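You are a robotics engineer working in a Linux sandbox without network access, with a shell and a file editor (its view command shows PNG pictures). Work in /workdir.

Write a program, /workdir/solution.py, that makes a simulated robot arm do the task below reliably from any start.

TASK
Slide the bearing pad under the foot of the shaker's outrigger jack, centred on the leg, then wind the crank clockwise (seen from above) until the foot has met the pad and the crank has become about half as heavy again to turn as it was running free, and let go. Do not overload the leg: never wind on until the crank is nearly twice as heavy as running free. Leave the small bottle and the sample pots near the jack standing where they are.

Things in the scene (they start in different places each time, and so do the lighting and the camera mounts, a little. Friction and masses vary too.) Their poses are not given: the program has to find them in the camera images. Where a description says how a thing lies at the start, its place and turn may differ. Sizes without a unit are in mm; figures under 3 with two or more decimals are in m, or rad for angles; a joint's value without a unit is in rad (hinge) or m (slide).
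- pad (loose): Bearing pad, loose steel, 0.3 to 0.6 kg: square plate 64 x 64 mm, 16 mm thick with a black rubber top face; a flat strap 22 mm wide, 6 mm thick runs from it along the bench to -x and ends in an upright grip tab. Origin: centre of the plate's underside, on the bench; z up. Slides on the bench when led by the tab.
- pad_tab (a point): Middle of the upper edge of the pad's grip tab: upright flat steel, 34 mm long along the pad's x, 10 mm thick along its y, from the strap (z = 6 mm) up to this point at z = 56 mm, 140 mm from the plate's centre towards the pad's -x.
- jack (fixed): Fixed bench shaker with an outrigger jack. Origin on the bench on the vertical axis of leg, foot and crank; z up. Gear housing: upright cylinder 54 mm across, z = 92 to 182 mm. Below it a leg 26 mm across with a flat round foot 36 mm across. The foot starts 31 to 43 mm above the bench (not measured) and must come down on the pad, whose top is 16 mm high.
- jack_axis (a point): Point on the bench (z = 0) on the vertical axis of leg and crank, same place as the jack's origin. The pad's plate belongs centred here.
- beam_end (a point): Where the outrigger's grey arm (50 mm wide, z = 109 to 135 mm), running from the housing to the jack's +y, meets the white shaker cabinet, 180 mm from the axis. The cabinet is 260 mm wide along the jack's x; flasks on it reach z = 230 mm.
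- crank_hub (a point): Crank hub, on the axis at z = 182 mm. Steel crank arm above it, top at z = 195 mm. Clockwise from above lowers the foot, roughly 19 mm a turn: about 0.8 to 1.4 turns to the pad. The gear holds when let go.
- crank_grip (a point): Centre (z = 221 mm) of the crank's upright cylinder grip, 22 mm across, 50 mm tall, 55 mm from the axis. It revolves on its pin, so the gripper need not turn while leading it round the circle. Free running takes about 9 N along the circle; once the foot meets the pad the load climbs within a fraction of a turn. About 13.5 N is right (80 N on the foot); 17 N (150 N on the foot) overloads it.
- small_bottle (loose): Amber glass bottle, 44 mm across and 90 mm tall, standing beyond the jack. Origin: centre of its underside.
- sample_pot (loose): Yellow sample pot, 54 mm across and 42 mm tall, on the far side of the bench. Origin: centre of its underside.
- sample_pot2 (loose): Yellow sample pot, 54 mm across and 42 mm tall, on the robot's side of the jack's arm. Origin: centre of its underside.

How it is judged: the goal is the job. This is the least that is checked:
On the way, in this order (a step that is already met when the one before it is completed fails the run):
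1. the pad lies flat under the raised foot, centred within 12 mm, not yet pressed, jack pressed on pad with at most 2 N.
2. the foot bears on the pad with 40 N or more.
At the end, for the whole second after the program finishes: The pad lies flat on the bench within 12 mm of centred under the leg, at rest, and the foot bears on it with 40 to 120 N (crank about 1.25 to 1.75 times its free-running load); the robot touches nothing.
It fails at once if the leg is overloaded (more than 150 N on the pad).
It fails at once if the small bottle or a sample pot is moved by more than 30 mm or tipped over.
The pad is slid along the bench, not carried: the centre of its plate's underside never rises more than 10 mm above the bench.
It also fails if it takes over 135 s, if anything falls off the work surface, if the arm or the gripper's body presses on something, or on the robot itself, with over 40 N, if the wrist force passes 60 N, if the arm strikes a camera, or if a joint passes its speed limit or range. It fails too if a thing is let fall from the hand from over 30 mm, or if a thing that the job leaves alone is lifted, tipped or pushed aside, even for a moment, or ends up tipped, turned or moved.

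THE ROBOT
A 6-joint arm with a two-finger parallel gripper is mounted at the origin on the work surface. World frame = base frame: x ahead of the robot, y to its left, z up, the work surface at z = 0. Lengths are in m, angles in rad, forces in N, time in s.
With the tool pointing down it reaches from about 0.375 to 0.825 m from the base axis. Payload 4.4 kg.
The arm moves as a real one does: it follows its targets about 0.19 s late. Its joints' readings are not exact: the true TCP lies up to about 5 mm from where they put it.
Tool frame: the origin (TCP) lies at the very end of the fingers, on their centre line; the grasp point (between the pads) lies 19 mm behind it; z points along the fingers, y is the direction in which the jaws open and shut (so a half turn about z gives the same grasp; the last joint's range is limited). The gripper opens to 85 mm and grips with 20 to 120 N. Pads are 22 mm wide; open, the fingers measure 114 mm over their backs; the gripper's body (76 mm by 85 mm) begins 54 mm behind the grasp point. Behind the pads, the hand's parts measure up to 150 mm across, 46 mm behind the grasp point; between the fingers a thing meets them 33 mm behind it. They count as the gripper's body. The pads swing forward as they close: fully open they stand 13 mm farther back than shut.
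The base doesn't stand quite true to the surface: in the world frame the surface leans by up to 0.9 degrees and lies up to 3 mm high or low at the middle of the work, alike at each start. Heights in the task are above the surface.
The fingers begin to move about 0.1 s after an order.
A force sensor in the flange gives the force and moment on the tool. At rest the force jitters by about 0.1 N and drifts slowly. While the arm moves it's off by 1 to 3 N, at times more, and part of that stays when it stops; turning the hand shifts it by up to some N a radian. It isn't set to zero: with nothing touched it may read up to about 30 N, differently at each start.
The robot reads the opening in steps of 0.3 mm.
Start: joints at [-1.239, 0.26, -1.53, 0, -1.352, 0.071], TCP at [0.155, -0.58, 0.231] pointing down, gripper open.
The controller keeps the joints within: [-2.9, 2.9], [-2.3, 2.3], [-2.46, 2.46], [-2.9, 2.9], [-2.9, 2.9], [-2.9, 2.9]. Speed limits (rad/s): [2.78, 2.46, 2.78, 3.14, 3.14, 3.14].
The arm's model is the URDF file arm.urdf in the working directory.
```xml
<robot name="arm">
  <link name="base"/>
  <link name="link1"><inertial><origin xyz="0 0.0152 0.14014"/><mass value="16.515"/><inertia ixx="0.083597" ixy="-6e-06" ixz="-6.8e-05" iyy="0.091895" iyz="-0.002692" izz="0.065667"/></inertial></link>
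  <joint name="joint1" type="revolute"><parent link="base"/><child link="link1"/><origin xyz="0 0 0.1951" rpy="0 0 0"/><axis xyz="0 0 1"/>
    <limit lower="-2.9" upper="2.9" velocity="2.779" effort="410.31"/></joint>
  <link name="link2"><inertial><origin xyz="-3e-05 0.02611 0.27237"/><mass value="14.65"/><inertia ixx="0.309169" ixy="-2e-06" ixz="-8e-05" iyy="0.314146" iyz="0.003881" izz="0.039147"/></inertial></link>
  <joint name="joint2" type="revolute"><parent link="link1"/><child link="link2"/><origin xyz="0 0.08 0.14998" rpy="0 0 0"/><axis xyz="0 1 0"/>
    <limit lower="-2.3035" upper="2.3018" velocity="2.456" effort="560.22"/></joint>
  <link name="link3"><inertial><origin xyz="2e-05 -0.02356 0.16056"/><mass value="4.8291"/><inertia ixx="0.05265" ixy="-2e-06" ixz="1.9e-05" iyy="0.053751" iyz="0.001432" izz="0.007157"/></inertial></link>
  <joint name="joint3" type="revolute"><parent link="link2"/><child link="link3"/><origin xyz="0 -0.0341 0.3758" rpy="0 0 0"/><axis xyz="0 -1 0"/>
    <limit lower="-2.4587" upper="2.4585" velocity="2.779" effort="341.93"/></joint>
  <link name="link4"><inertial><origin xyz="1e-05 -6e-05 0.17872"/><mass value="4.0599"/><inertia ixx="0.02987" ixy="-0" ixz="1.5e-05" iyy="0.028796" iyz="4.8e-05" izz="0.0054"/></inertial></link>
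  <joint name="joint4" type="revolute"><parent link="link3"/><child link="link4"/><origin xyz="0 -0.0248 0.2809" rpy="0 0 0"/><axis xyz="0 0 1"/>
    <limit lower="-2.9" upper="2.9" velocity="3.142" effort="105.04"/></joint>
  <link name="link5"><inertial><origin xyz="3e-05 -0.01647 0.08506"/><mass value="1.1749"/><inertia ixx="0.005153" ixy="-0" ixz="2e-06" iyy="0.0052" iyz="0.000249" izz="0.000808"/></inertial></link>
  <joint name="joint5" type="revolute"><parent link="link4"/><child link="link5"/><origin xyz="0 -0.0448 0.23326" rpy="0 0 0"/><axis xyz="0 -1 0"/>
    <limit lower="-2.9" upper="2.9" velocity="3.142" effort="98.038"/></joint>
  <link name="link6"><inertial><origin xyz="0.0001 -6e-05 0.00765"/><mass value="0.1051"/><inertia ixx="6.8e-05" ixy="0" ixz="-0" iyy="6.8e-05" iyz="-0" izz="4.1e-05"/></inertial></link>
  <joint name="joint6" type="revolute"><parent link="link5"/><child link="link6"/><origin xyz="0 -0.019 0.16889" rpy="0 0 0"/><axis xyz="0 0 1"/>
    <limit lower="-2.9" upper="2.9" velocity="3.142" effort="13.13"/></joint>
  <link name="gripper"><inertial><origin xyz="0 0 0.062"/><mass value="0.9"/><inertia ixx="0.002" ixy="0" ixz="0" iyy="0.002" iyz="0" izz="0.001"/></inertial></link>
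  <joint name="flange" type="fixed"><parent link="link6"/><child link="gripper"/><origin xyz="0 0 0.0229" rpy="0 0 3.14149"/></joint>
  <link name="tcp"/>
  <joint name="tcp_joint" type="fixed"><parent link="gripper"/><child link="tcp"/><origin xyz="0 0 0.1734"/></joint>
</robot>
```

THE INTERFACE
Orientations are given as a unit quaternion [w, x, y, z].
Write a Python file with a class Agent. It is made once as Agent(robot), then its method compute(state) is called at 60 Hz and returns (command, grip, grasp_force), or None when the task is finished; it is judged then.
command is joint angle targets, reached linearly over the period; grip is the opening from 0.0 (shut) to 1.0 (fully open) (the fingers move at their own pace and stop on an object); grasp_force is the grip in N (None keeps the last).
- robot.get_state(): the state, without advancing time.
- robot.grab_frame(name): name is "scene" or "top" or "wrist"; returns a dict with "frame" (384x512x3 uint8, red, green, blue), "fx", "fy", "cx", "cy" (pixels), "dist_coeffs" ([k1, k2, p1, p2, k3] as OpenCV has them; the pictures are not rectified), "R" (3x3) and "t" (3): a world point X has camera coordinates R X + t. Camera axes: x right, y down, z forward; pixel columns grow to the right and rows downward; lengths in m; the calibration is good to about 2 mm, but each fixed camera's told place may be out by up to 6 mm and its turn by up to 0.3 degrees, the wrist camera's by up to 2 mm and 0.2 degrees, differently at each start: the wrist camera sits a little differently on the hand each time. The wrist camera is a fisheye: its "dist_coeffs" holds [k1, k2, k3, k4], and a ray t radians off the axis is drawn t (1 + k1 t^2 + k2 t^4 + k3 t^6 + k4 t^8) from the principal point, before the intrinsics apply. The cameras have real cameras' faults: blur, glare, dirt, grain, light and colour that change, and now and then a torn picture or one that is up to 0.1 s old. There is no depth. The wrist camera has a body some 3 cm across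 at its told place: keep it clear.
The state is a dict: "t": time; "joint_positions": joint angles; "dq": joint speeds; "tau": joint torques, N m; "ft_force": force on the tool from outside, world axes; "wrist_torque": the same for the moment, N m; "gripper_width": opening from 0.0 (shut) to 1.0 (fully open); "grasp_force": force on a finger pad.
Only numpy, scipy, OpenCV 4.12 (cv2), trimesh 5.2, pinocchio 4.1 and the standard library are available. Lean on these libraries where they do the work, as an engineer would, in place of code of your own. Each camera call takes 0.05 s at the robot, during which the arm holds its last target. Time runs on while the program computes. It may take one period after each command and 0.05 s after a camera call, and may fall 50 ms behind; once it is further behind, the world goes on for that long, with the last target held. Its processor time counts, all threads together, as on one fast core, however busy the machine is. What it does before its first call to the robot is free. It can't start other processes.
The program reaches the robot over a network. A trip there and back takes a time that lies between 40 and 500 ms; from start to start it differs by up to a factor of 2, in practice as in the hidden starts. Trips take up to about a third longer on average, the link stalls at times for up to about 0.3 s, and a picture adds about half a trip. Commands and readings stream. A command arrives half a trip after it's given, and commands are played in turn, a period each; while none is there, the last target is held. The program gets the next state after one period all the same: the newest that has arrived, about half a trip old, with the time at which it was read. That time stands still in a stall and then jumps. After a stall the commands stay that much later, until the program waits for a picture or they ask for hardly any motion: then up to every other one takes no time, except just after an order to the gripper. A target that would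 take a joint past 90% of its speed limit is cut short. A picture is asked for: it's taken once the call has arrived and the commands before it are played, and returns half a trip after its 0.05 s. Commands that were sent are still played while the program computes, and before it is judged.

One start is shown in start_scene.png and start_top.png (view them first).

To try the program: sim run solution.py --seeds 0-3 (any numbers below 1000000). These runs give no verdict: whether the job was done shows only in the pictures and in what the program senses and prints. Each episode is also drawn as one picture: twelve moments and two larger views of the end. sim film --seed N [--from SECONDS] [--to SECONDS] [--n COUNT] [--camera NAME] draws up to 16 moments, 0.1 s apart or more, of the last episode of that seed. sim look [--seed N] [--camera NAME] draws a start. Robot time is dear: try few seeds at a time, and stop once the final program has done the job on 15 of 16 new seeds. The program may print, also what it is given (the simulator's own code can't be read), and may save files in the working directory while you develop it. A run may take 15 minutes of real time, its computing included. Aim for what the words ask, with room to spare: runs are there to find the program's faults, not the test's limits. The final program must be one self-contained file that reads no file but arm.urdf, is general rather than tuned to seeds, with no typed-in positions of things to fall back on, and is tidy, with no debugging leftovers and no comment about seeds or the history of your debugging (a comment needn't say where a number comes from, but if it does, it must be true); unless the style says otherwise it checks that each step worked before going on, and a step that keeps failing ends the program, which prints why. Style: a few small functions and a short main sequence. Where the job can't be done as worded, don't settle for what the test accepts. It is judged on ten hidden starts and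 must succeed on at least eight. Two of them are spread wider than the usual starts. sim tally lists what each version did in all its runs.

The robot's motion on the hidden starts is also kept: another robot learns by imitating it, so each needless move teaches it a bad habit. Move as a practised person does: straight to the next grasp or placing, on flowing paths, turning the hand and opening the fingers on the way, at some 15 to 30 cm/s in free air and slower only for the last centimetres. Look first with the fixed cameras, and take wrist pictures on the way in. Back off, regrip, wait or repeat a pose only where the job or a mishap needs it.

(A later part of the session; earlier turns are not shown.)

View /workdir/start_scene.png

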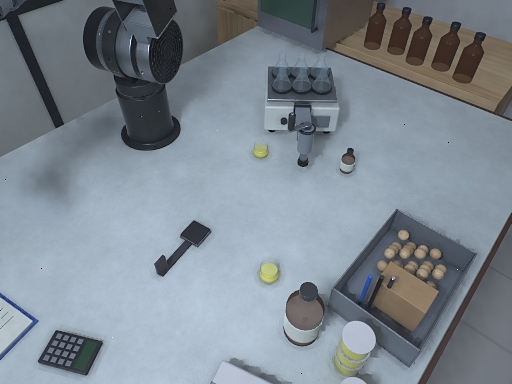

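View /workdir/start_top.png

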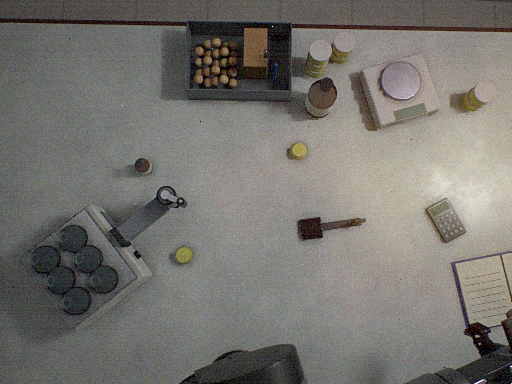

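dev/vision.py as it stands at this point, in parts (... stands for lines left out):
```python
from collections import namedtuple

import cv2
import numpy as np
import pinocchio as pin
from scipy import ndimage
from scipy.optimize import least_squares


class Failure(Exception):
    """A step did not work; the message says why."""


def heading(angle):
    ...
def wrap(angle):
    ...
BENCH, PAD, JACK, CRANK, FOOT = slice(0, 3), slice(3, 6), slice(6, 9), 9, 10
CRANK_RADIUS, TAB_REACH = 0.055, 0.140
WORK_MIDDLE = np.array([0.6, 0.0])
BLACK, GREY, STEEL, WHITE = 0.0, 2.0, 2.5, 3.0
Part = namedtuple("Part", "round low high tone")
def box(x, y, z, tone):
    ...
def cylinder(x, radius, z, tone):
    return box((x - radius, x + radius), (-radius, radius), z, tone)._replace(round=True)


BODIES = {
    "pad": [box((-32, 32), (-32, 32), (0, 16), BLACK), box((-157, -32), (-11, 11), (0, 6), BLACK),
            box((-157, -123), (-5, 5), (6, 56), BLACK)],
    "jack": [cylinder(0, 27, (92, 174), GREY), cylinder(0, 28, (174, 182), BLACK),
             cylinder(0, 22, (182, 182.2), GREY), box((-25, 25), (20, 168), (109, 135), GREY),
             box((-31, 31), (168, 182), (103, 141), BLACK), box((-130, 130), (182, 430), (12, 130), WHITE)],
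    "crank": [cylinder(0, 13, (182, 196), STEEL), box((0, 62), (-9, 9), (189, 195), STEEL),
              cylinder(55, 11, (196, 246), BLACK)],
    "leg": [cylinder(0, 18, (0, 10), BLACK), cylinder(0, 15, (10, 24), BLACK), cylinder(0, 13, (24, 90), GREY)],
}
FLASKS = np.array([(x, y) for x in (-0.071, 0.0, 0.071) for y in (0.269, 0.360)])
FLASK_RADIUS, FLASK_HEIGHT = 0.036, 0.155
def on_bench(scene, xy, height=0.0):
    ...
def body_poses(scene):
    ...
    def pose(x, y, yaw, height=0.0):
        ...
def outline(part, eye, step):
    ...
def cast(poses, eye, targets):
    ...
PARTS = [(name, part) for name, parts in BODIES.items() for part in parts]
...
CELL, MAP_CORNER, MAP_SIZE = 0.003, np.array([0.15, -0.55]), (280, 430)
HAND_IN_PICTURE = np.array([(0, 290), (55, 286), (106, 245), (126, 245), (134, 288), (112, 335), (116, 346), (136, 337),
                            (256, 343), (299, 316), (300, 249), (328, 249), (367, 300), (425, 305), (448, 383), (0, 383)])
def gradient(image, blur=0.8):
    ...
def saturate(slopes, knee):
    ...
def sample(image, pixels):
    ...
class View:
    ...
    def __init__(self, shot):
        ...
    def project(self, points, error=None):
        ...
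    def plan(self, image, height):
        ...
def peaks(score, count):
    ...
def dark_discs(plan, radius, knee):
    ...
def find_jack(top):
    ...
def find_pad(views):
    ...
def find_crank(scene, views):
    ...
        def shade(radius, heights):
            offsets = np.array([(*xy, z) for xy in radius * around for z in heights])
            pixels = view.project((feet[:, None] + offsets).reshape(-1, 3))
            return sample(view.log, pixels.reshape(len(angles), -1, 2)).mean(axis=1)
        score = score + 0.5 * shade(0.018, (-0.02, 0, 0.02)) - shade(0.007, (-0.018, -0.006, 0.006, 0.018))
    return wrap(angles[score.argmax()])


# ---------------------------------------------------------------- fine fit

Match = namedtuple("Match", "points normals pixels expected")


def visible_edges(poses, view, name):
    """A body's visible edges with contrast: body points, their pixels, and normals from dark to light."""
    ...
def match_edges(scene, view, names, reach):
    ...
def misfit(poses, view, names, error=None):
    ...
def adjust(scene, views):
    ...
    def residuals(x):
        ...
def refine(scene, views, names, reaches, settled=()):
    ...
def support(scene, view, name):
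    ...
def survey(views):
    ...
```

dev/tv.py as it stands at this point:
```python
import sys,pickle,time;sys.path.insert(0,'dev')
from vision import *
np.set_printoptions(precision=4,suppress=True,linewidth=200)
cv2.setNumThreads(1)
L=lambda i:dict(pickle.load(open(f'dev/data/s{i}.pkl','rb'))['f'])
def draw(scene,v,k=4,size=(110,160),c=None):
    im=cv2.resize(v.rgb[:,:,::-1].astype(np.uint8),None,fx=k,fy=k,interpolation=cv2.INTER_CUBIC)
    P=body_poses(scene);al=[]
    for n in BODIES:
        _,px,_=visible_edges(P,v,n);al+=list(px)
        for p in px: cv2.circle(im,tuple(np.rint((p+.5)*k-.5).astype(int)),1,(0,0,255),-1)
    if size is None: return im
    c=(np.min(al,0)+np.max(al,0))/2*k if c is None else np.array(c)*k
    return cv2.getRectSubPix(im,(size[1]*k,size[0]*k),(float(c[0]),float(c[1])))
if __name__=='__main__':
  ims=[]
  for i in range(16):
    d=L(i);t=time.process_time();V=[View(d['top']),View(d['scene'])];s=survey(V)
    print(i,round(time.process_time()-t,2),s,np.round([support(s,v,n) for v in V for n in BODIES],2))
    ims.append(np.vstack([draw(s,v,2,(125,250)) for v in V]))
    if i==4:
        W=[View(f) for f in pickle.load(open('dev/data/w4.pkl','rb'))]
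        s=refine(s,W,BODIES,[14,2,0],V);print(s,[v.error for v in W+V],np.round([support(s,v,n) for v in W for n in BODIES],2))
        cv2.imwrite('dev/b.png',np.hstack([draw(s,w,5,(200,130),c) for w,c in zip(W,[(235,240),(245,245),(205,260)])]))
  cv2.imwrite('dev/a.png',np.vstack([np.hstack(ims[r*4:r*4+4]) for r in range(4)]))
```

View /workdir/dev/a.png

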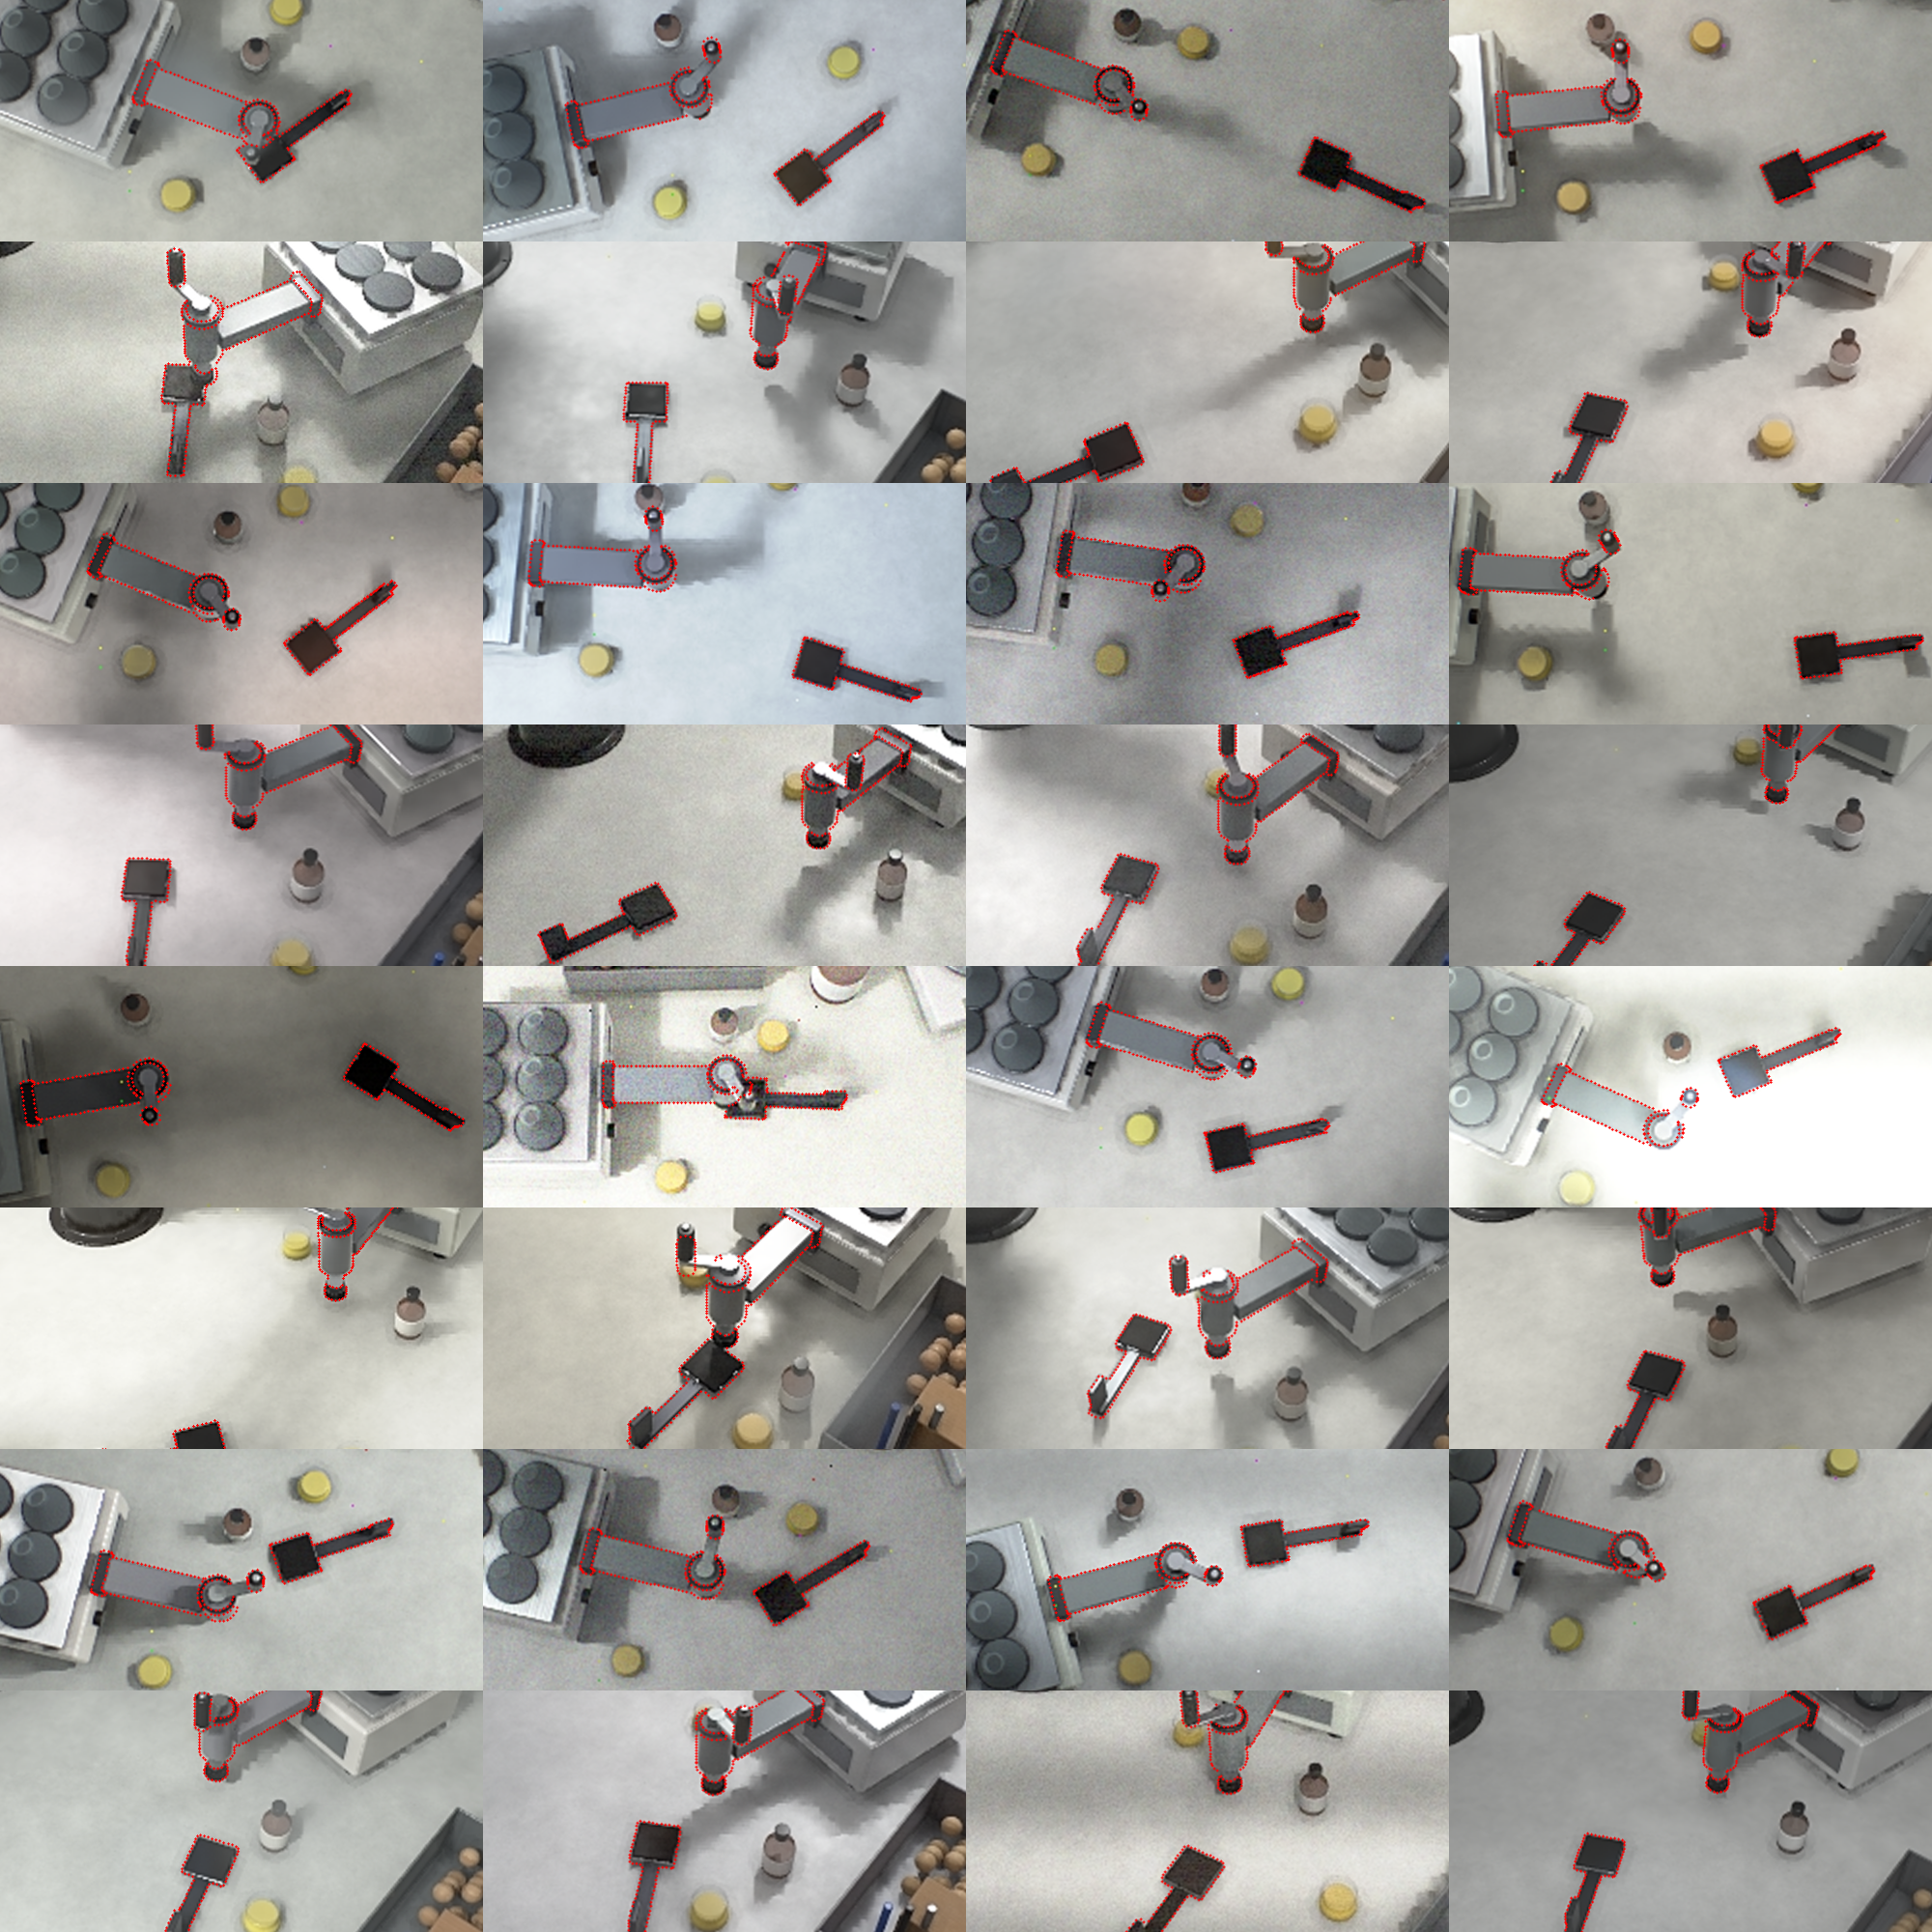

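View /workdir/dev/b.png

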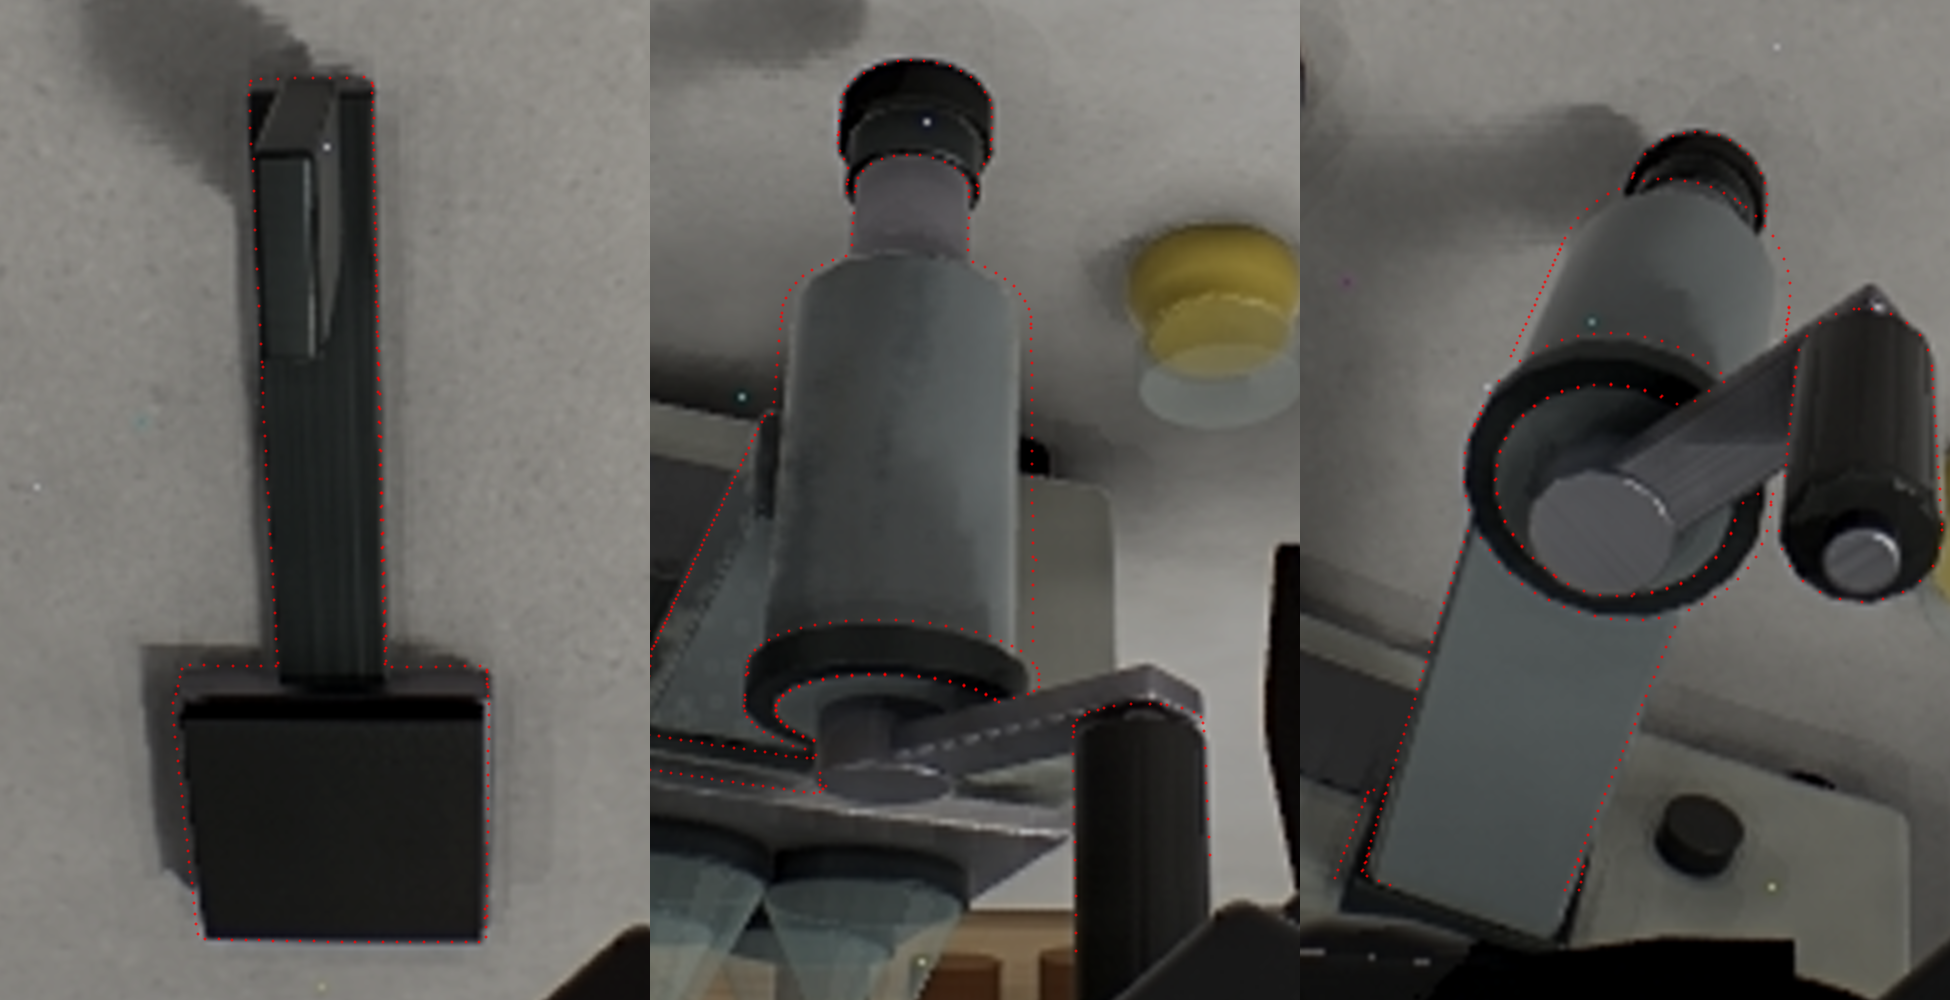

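```bash
cd /workdir; python - <<'E'
s=open('dev/vision.py').read()
s=s.replace("cylinder(0, 27, (92, 174), GREY), cylinder(0, 28, (174, 182), BLACK)","cylinder(0, 24, (92, 175), GREY), cylinder(0, 27, (175, 182), BLACK)").replace("cylinder(0, 22, (182","cylinder(0, 21, (182")
s=s.replace("from scipy.optimize","from scipy.interpolate import BPoly\nfrom scipy.optimize")
s=s.replace('''# ---------------------------------------------------------------- fine fit''','''def find_bystanders(scene, top):
    """x, y and radius of the round yellow things and of the amber bottle beside the jack."""
    red, green, blue = np.log(top.rgb + 25).transpose(2, 0, 1)
    pots, yellow = peaks(dark_discs(top.plan(blue - green, 0.02), 0.025, 0.03), 8)
    bottles, _ = peaks(dark_discs(top.plan(green - red, 0.06), 0.02, 0.02)
                       + dark_discs(top.plan(top.log, 0.06), 0.021, 0.05), 40)
    bottles = [xy for xy in bottles if 0.07 < np.linalg.norm(xy - scene[JACK][:2]) < 0.2
               and np.linalg.norm(xy - scene[PAD][:2]) > 0.045]
    return np.array([(*xy, 0.027) for xy in pots[yellow > 0.4]] + [(*xy, 0.022) for xy in bottles[:1]]).reshape(-1, 3)


# ---------------------------------------------------------------- fine fit''')
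s+='''

# ---------------------------------------------------------------- arm

PERIOD = 1 / 60
Reading = namedtuple("Reading", "time place force gap")


def bezier(*controls):
    return BPoly(np.array(controls)[:, None], [0, 1])


class Arm:
    """Streams hand poses (x, y, z, yaw; fingers down). Its motions are generators of commands."""

    def __init__(self, robot):
        self.robot = robot
        self.model = pin.buildModelFromUrdf("arm.urdf")
        self.data, self.tcp = self.model.createData(), self.model.getFrameId("tcp")
        self.joints = self.pose = self.reading = None
        self.opening, self.squeeze = 1.0, 40.0
        self.readings = []

    def forward(self, joints):
        pin.framesForwardKinematics(self.model, self.data, joints)
        return self.data.oMf[self.tcp]

    def sense(self, state):
        joints = np.array(state["joint_positions"])
        hand = self.forward(joints)
        if self.pose is None:
            self.joints, self.pose = joints, np.append(hand.translation, pin.rpy.matrixToRpy(hand.rotation)[2])
        if self.reading is None or state["t"] > self.reading.time:
            self.reading = Reading(state["t"], hand.translation.copy(), np.array(state["ft_force"]),
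                                   0.085 * state["gripper_width"])
            self.readings.append(self.reading)

    def force(self, count=6):
        return np.mean([reading.force for reading in self.readings[-count:]], axis=0)

    def command(self, pose):
        self.pose = np.array(pose)
        goal = pin.SE3(pin.rpy.rpyToMatrix(np.pi, 0.0, self.pose[3]), self.pose[:3])
        for _ in range(3):
            error = pin.log6(self.forward(self.joints).actInv(goal)).vector
            jacobian = pin.computeFrameJacobian(self.model, self.data, self.joints, self.tcp)
            self.joints = self.joints + np.linalg.solve(jacobian, error)
        if np.linalg.norm(error) > 1e-3 or (abs(self.joints) > self.model.upperPositionLimit - 0.03).any():
            raise Failure("the path leaves the arm's reach")
        return self.joints, self.opening, self.squeeze

    def hold(self, seconds):
        for _ in range(round(seconds / PERIOD)):
            yield self.command(self.pose)

    def path(self, controls, speed):
        """Poses, a period apart, along a Bezier curve from here: a smooth start and a longer, soft arrival."""
        curve = bezier(self.pose, *controls)
        knots = np.linspace(0, 1, 100)
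        steps = np.linalg.norm(np.diff(curve(knots), axis=0) * [1, 1, 1, 0.15], axis=1)
        length = np.append(0, np.cumsum(steps))
        count = round(max(0.6, 0.7 + length[-1] / speed) / PERIOD)
        times = PERIOD * np.arange(1, count + 1)
        pace = np.sin(np.pi / 2 * np.minimum(1, times / 0.5)) ** 2 * np.sin(np.pi / 2 * np.minimum(1, times[::-1] / 0.8)) ** 2
        return curve(np.interp(np.cumsum(pace) / pace.sum() * length[-1], length, knots))

    def glide(self, *controls, speed=0.28, opening=None):
        """Move through free air, bringing the fingers to an opening on the way."""
        poses = self.path(controls, speed)
        openings = np.interp(np.linspace(0, 1, len(poses)), [0.1, 0.7], [self.opening, opening or self.opening])
        unloaded = self.force()
        for pose, self.opening in zip(poses, openings):
            if np.linalg.norm(self.force(3) - unloaded) > 25:
                raise Failure("the hand ran into something")
            yield self.command(pose)

    def grasp(self, thickness, squeeze):
        """Shut the fingers; tells whether they hold something of the given thickness."""
        self.opening, self.squeeze = 0.0, squeeze
        for _ in range(round(3 / PERIOD)):
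            yield self.command(self.pose)
            gaps = [reading.gap for reading in self.readings[-6:]]
            if gaps[-1] < thickness + 0.005 and np.ptp(gaps) < 0.0005:
                break
        return abs(self.reading.gap - thickness) < 0.005

    def release(self, gap):
        held, self.opening = self.reading.gap, gap / 0.085
        for _ in range(round(3 / PERIOD)):
            yield self.command(self.pose)
            if self.reading.gap > held + 0.003:
                return
        raise Failure("the fingers did not open")


# ---------------------------------------------------------------- the job

def hand_on_tab(scene, pad, height=0.016):
    return np.append(on_bench(scene, pad[:2] - TAB_REACH * heading(pad[2]), height), wrap(pad[2] - np.pi))


def plan_slide(scene, bystanders):
    """Pad poses that shape the shortest slide to the axis with room around pad and hand."""
    start, axis = scene[PAD], scene[JACK][:2]
    beam = axis + np.outer(np.linspace(0, 0.18, 5), heading(scene[JACK][2] + np.pi / 2))
    jack = np.array([(*xy, 0.027) for xy in beam] + [(*(axis + CRANK_RADIUS * heading(scene[CRANK])), 0.011)])
    pad_discs = [(x - TAB_REACH, y, 0.02) for x in (-0.018, 0.018) for y in (-0.018, 0.018)]
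    pad_discs += [(x, 0, 0.015) for x in (-0.09, -0.06, -0.03)] + [(0, y, 0.025) for y in (-0.04, 0, 0.04)]
    hand_discs = [(0, 0, 0.05), (0, -0.05, 0.025), (0, 0.05, 0.025)]

    def room(poses, discs, obstacles):
        x, y, radius = np.transpose(discs)[:, :, None, None]
        centres = poses[:, :2] + x * heading(poses[:, 3]) + y * heading(poses[:, 3] + np.pi / 2)
        distance = np.linalg.norm(centres[:, :, None] - obstacles[:, :2], axis=-1)
        return (distance - radius - obstacles[:, 2]).min(axis=(0, 2), initial=1.0)

    options = []
    first = hand_on_tab(scene, start)
    for turn in np.linspace(-0.9, 0.9, 13):
        last = hand_on_tab(scene, np.append(axis, start[2] + turn))
        for bow in np.linspace(-0.75, 0.75, 11):
            middle = (first + last) / 2 + bow * np.array([start[1] - axis[1], axis[0] - start[0], 0, 0])
            poses = bezier(first, middle, last)(np.linspace(0, 1, 16))
            free = np.minimum(room(poses, pad_discs, bystanders), room(poses, hand_discs, jack) + 0.005)
            reach = np.linalg.norm(poses[:, :2], axis=1)
            cost = np.linalg.norm(np.diff(poses[:, :2], axis=0), axis=1).sum() + 0.12 * abs(turn) + 0.1 * turn ** 2
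            cost += 300 * (np.maximum(0, 0.028 - free) ** 2).sum() + 30 * (np.maximum(0, abs(reach - 0.6) - 0.21) ** 2).sum()
            options.append((cost, turn, bow, free.min(), middle, last))
    cost, turn, bow, free, middle, last = min(options, key=lambda option: option[0])
    print("slide", turn, bow, free)
    return middle, last


def look_closely(arm, scene, fixed, needed):
    """Refine the scene with a wrist picture that confirms the needed bodies."""
    yield from arm.hold(0.2)
    for _ in range(3):
        view = View(arm.robot.grab_frame("wrist"))
        fitted = refine(scene, [view], needed[:1], [14], fixed)
        fitted = refine(fitted, [view], BODIES, [5, 0], fixed)
        print("look", fitted, view.error, [support(fitted, view, n) for n in BODIES])
        if all(support(fitted, view, name) > 0.35 for name in needed):
            return fitted
    raise Failure(f"the wrist camera does not confirm the {' and '.join(needed)}")


def slide(arm, controls, unloaded):
    """Lead the pad along, yielding in height so that it keeps resting on the bench."""
    lift = 0.0
    for pose in arm.path(controls, 0.15):
        force = arm.force() - unloaded
        if np.linalg.norm(force) > 35:
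            raise Failure("the pad is stuck")
        lift = np.clip(lift + 0.0002 * (force[2] - 2) * PERIOD, -0.004, 0.004)
        yield arm.command(pose + [0, 0, lift, 0])


def wind(arm, axis, unloaded):
    angle = np.arctan2(*(arm.pose[:2] - axis)[::-1])
    start, rate, loads = angle, 0, []
    while start - angle < 11:
        outward = arm.reading.place[:2] - axis
        outward /= np.linalg.norm(outward)
        force = arm.force() - unloaded
        load = outward[0] * force[1] - outward[1] * force[0]
        if 1 < start - angle < 4:
            loads.append(load)
        if np.linalg.norm(force) > 40 or start - angle > 4 and load > 1.5 * np.mean(loads):
            break
        rate += np.clip((0.8 if start - angle < 3 else 0.3) - rate, -0.02, 0.02)
        angle -= rate * PERIOD
        yield arm.command([*(axis + CRANK_RADIUS * heading(angle)), *arm.pose[2:]])
    yield from arm.hold(1.5)


def job(arm):
    fixed = [View(arm.robot.grab_frame(name)) for name in ("top", "scene")]
    scene = survey(fixed)
    print(scene)
    bystanders = find_bystanders(scene, fixed[0])
    above = hand_on_tab(scene, scene[PAD], 0.15)
    yield from arm.glide(above + [0, 0, 0.08, 0], above)
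    scene = yield from look_closely(arm, scene, fixed, ["pad"])
    route = plan_slide(scene, bystanders)
    tab = hand_on_tab(scene, scene[PAD])
    yield from arm.glide(tab + [0, 0, 0.08, 0], tab, speed=0.2, opening=0.42)
    unloaded = arm.force()
    if not (yield from arm.grasp(0.010, 60)):
        raise Failure("missed the tab")
    yield from slide(arm, route, unloaded)
    yield from arm.release(0.035)
    scene[PAD] = *scene[JACK][:2], arm.pose[3] + np.pi
    for view in fixed:
        view.matches.pop("pad", None)
    axis, back = scene[JACK][:2], heading(arm.pose[3])
    spoke = CRANK_RADIUS * heading(scene[CRANK])
    above = np.append(on_bench(scene, axis + 0.5 * spoke + (0.025 + 0.3 * spoke @ back) * back, 0.28), arm.pose[3])
    yield from arm.glide(arm.pose + [0, 0, 0.22, 0], arm.pose + [0, 0, 0.29, 0], above, opening=1.0)
    scene = yield from look_closely(arm, scene, fixed, ["jack", "crank", "pad"])
    print("off centre", 1000 * (scene[PAD] - scene[JACK])[:2])
    grip = np.append(on_bench(scene, scene[JACK][:2] + CRANK_RADIUS * heading(scene[CRANK]), 0.208), arm.pose[3])
    yield from arm.glide(grip + [0, 0, 0.07, 0], grip + [0, 0, 0.06, 0], grip, speed=0.18, opening=0.55)
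    yield from arm.hold(0.7)
    unloaded = arm.force()
    if not (yield from arm.grasp(0.022, 30)):
        raise Failure("missed the grip")
    yield from wind(arm, on_bench(scene, scene[JACK][:2], 0.208)[:2], unloaded)
    yield from arm.release(0.055)
    yield from arm.hold(1)
    yield from arm.glide(arm.pose + [0, 0, 0.07, 0])


class Agent:
    def __init__(self, robot):
        cv2.setNumThreads(1)
        self.arm = Arm(robot)
        self.steps = job(self.arm)

    def compute(self, state):
        self.arm.sense(state)
        try:
            return next(self.steps, None)
        except Failure as failure:
            print(f"Stopped: {failure}.")
            return None
'''
open('solution.py','w').write(s)
E
cat > dev/logtail.py <<'E'


import pickle as _p, time as _t
np.set_printoptions(precision=4,suppress=True,linewidth=200)
_A=Agent
class _R:
    def __init__(s,r,log): s.r=r;s.log=log
    def grab_frame(s,n):
        f=s.r.grab_frame(n);s.log['f'].append((n,f));return f
    def get_state(s): return s.r.get_state()
class Agent(_A):
    def __init__(s,r):
        s.log={'f':[],'s':[]};s.rr=_R(r,s.log);super().__init__(s.rr)
    def compute(s,st):
        o=super().compute(st)
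        g=s.steps;ph=[]
        while g is not None and hasattr(g,'gi_code'): ph.append(g.gi_code.co_name);g=g.gi_yieldfrom
        s.log['s'].append((dict(st),s.arm.pose.copy(),s.arm.reading.place,'/'.join(ph)))
        if o is None:
            s.log['end']=[s.rr.r.grab_frame(n) for n in('scene',)]
            _p.dump(s.log,open('dev/data/last.pkl','wb'))
        return o
E
cat > dev/run.sh <<'E'
cd /workdir; cat solution.py dev/logtail.py > dev/logged.py
for s in "$@"; do sim run dev/logged.py --seeds $s | grep -v '^1 run'; mv dev/data/last.pkl dev/data/r$s.pkl; done
E
rm dev/vision.py; sed -i "s/from vision import/sys.path.insert(0,'.')\nfrom solution import/" dev/tv.py
cat > dev/tb.py <<'E'
from tv import *
ims=[]
for i in range(16):
    d=L(i);V=[View(d['top']),View(d['scene'])];s=survey(V);b=find_bystanders(s,V[0])
    print(i,s,np.round([support(s,v,n) for v in V for n in BODIES],2));t=time.process_time();r=plan_slide(s,b);t=time.process_time()-t
    im=draw(s,V[0],1,None)
    for x,y,r_ in b: cv2.circle(im,tuple(V[0].project(np.array([[x,y,.04]]))[0].round().astype(int)),12,(255,0,0) if r_>.025 else (0,255,0),1)
    ims.append(im[40:300,80:480])
print(t)
cv2.imwrite('dev/a.png',np.vstack([np.hstack(ims[r*4:r*4+4]) for r in range(4)]))
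E
python dev/tb.py; python -c "import matplotlib"
```

View /workdir/dev/a.png

```text
0 [-0.0032 -0.0043 -0.0037  0.5343 -0.0598  2.1937  0.5593 -0.0467 -0.3749  2.9312  0.0341] [0.96 0.66 0.75 0.   0.83 0.55 0.84 0.93]
slide -0.15000000000000002 0.0 0.06066972429510672
1 [-0.0051 -0.0055  0.02    0.5124 -0.0436  2.2125  0.6215  0.1222  0.2228 -0.7054  0.0305] [0.99 0.73 0.87 0.   0.76 0.4  0.89 0.85]
slide -0.30000000000000004 0.5999999999999999 0.013835907991258615
2 [-0.0063 -0.0007 -0.0055  0.5013 -0.3152  1.1528  0.5905  0.0235 -0.3249 -2.4379  0.0366] [0.98 0.76 0.77 0.   0.93 0.86 0.97 0.95]
slide -1.1102230246251565e-16 0.0 0.03746324166615391
3 [-0.0042 -0.0034 -0.0079  0.485  -0.2369  1.9997  0.5779  0.0247  0.1232  0.0286  0.0423] [0.93 0.73 0.73 0.   0.92 0.63 0.8  1.  ]
slide -0.30000000000000004 0.0 0.020452606590456075
4 [-0.0049 -0.004  -0.0028  0.516  -0.16    2.233   0.5695  0.0032 -0.3727 -2.5159  0.0344] [0.91 0.6  0.87 0.   0.99 0.85 1.   1.  ]
slide -0.15000000000000002 0.0 0.03105030316577806
5 [-0.006  -0.0097  0.006   0.4237 -0.1989  1.2379  0.555   0.0507 -0.0739  0.0178  0.0404] [0.99 0.63 0.93 0.   0.95 0.54 0.81 1.  ]
slide -1.1102230246251565e-16 0.0 0.060937448863118214
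6 [-0.0049 -0.002  -0.005   0.479  -0.1701  1.9351  0.5872 -0.048  -0.1243  2.4932  0.0301] [0.98 0.6  0.77 0.   0.95 0.86 0.97 0.96]
slide -0.45000000000000007 0.0 0.02744141231985889
7 [-0.0062 -0.0027 -0.0035  0.4727 -0.157   1.7401  0.5665  0.1939 -0.0293 -0.924   0.0385] [0.95 0.81 0.97 0.   0.96 0.67 0.75 1.  ]
slide -1.1102230246251565e-16 0.0 0.03853239777637805
8 [-0.0072 -0.0017 -0.0038  0.5321 -0.2519  1.0266  0.4939  0.0893  0.199  -3.0009  0.0311] [0.99 0.67 0.9  0.   0.91 0.77 0.9  1.  ]
slide -1.1102230246251565e-16 0.0 0.05653842082155775
9 [-0.0051 -0.0045 -0.002   0.6832 -0.0964  1.5103  0.6775 -0.0595 -0.019  -2.2967  0.0365] [0.98 0.71 0.18 0.   0.82 0.67 0.58 1.  ]
slide -1.1102230246251565e-16 0.0 0.04265570387522988
10 [-0.0041 -0.0038  0.0007  0.4556 -0.0508  1.8301  0.5788 -0.0177 -0.2727 -2.0379  0.0383] [0.97 0.67 1.   0.   0.66 0.73 0.94 0.95]
slide -0.15000000000000002 0.0 0.03418685190497871
11 [-0.0083 -0.0101 -0.0013  0.5169 -0.1326  1.9472  0.4114 -0.0032 -0.4229 -0.7177  0.0404] [0.97 0.77 0.88 0.   1.   0.9  0.75 0.96]
slide -1.1102230246251565e-16 0.0 0.03090360980393763
12 [-0.0058 -0.0031 -0.0047  0.6291 -0.0728  1.9014  0.5416  0.0451 -0.2257 -1.3347  0.0392] [0.92 0.63 0.9  0.   0.89 0.81 0.87 1.  ]
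slide -1.1102230246251565e-16 0.1499999999999999 0.029353411717494192
13 [-0.0052 -0.0041  0.0001  0.6004 -0.1227  2.1068  0.613  -0.0022 -0.2427 -0.2602  0.0416] [0.99 0.61 0.97 0.   0.93 0.66 0.73 1.  ]
slide -0.6000000000000001 0.75 0.012930738361948333
14 [-0.0033 -0.0044 -0.0047  0.5588 -0.1749  1.7644  0.5046 -0.0313  0.2924 -1.9911  0.0352] [0.96 0.76 0.87 0.   0.97 0.83 1.   0.96]
slide -1.1102230246251565e-16 0.0 0.04415476650439925
15 [-0.0032  0.0016 -0.0055  0.4835 -0.0531  2.0203  0.5525  0.1672 -0.2587 -2.2484  0.0376] [0.91 0.59 1.   0.   0.99 0.86 0.97 0.91]
slide -1.1102230246251565e-16 0.0 0.061431667870164346
0.01822721000000005
Traceback (most recent call last):
  File "<string>", line 1, in <module>
    import matplotlib
ModuleNotFoundError: No module named 'matplotlib'
```

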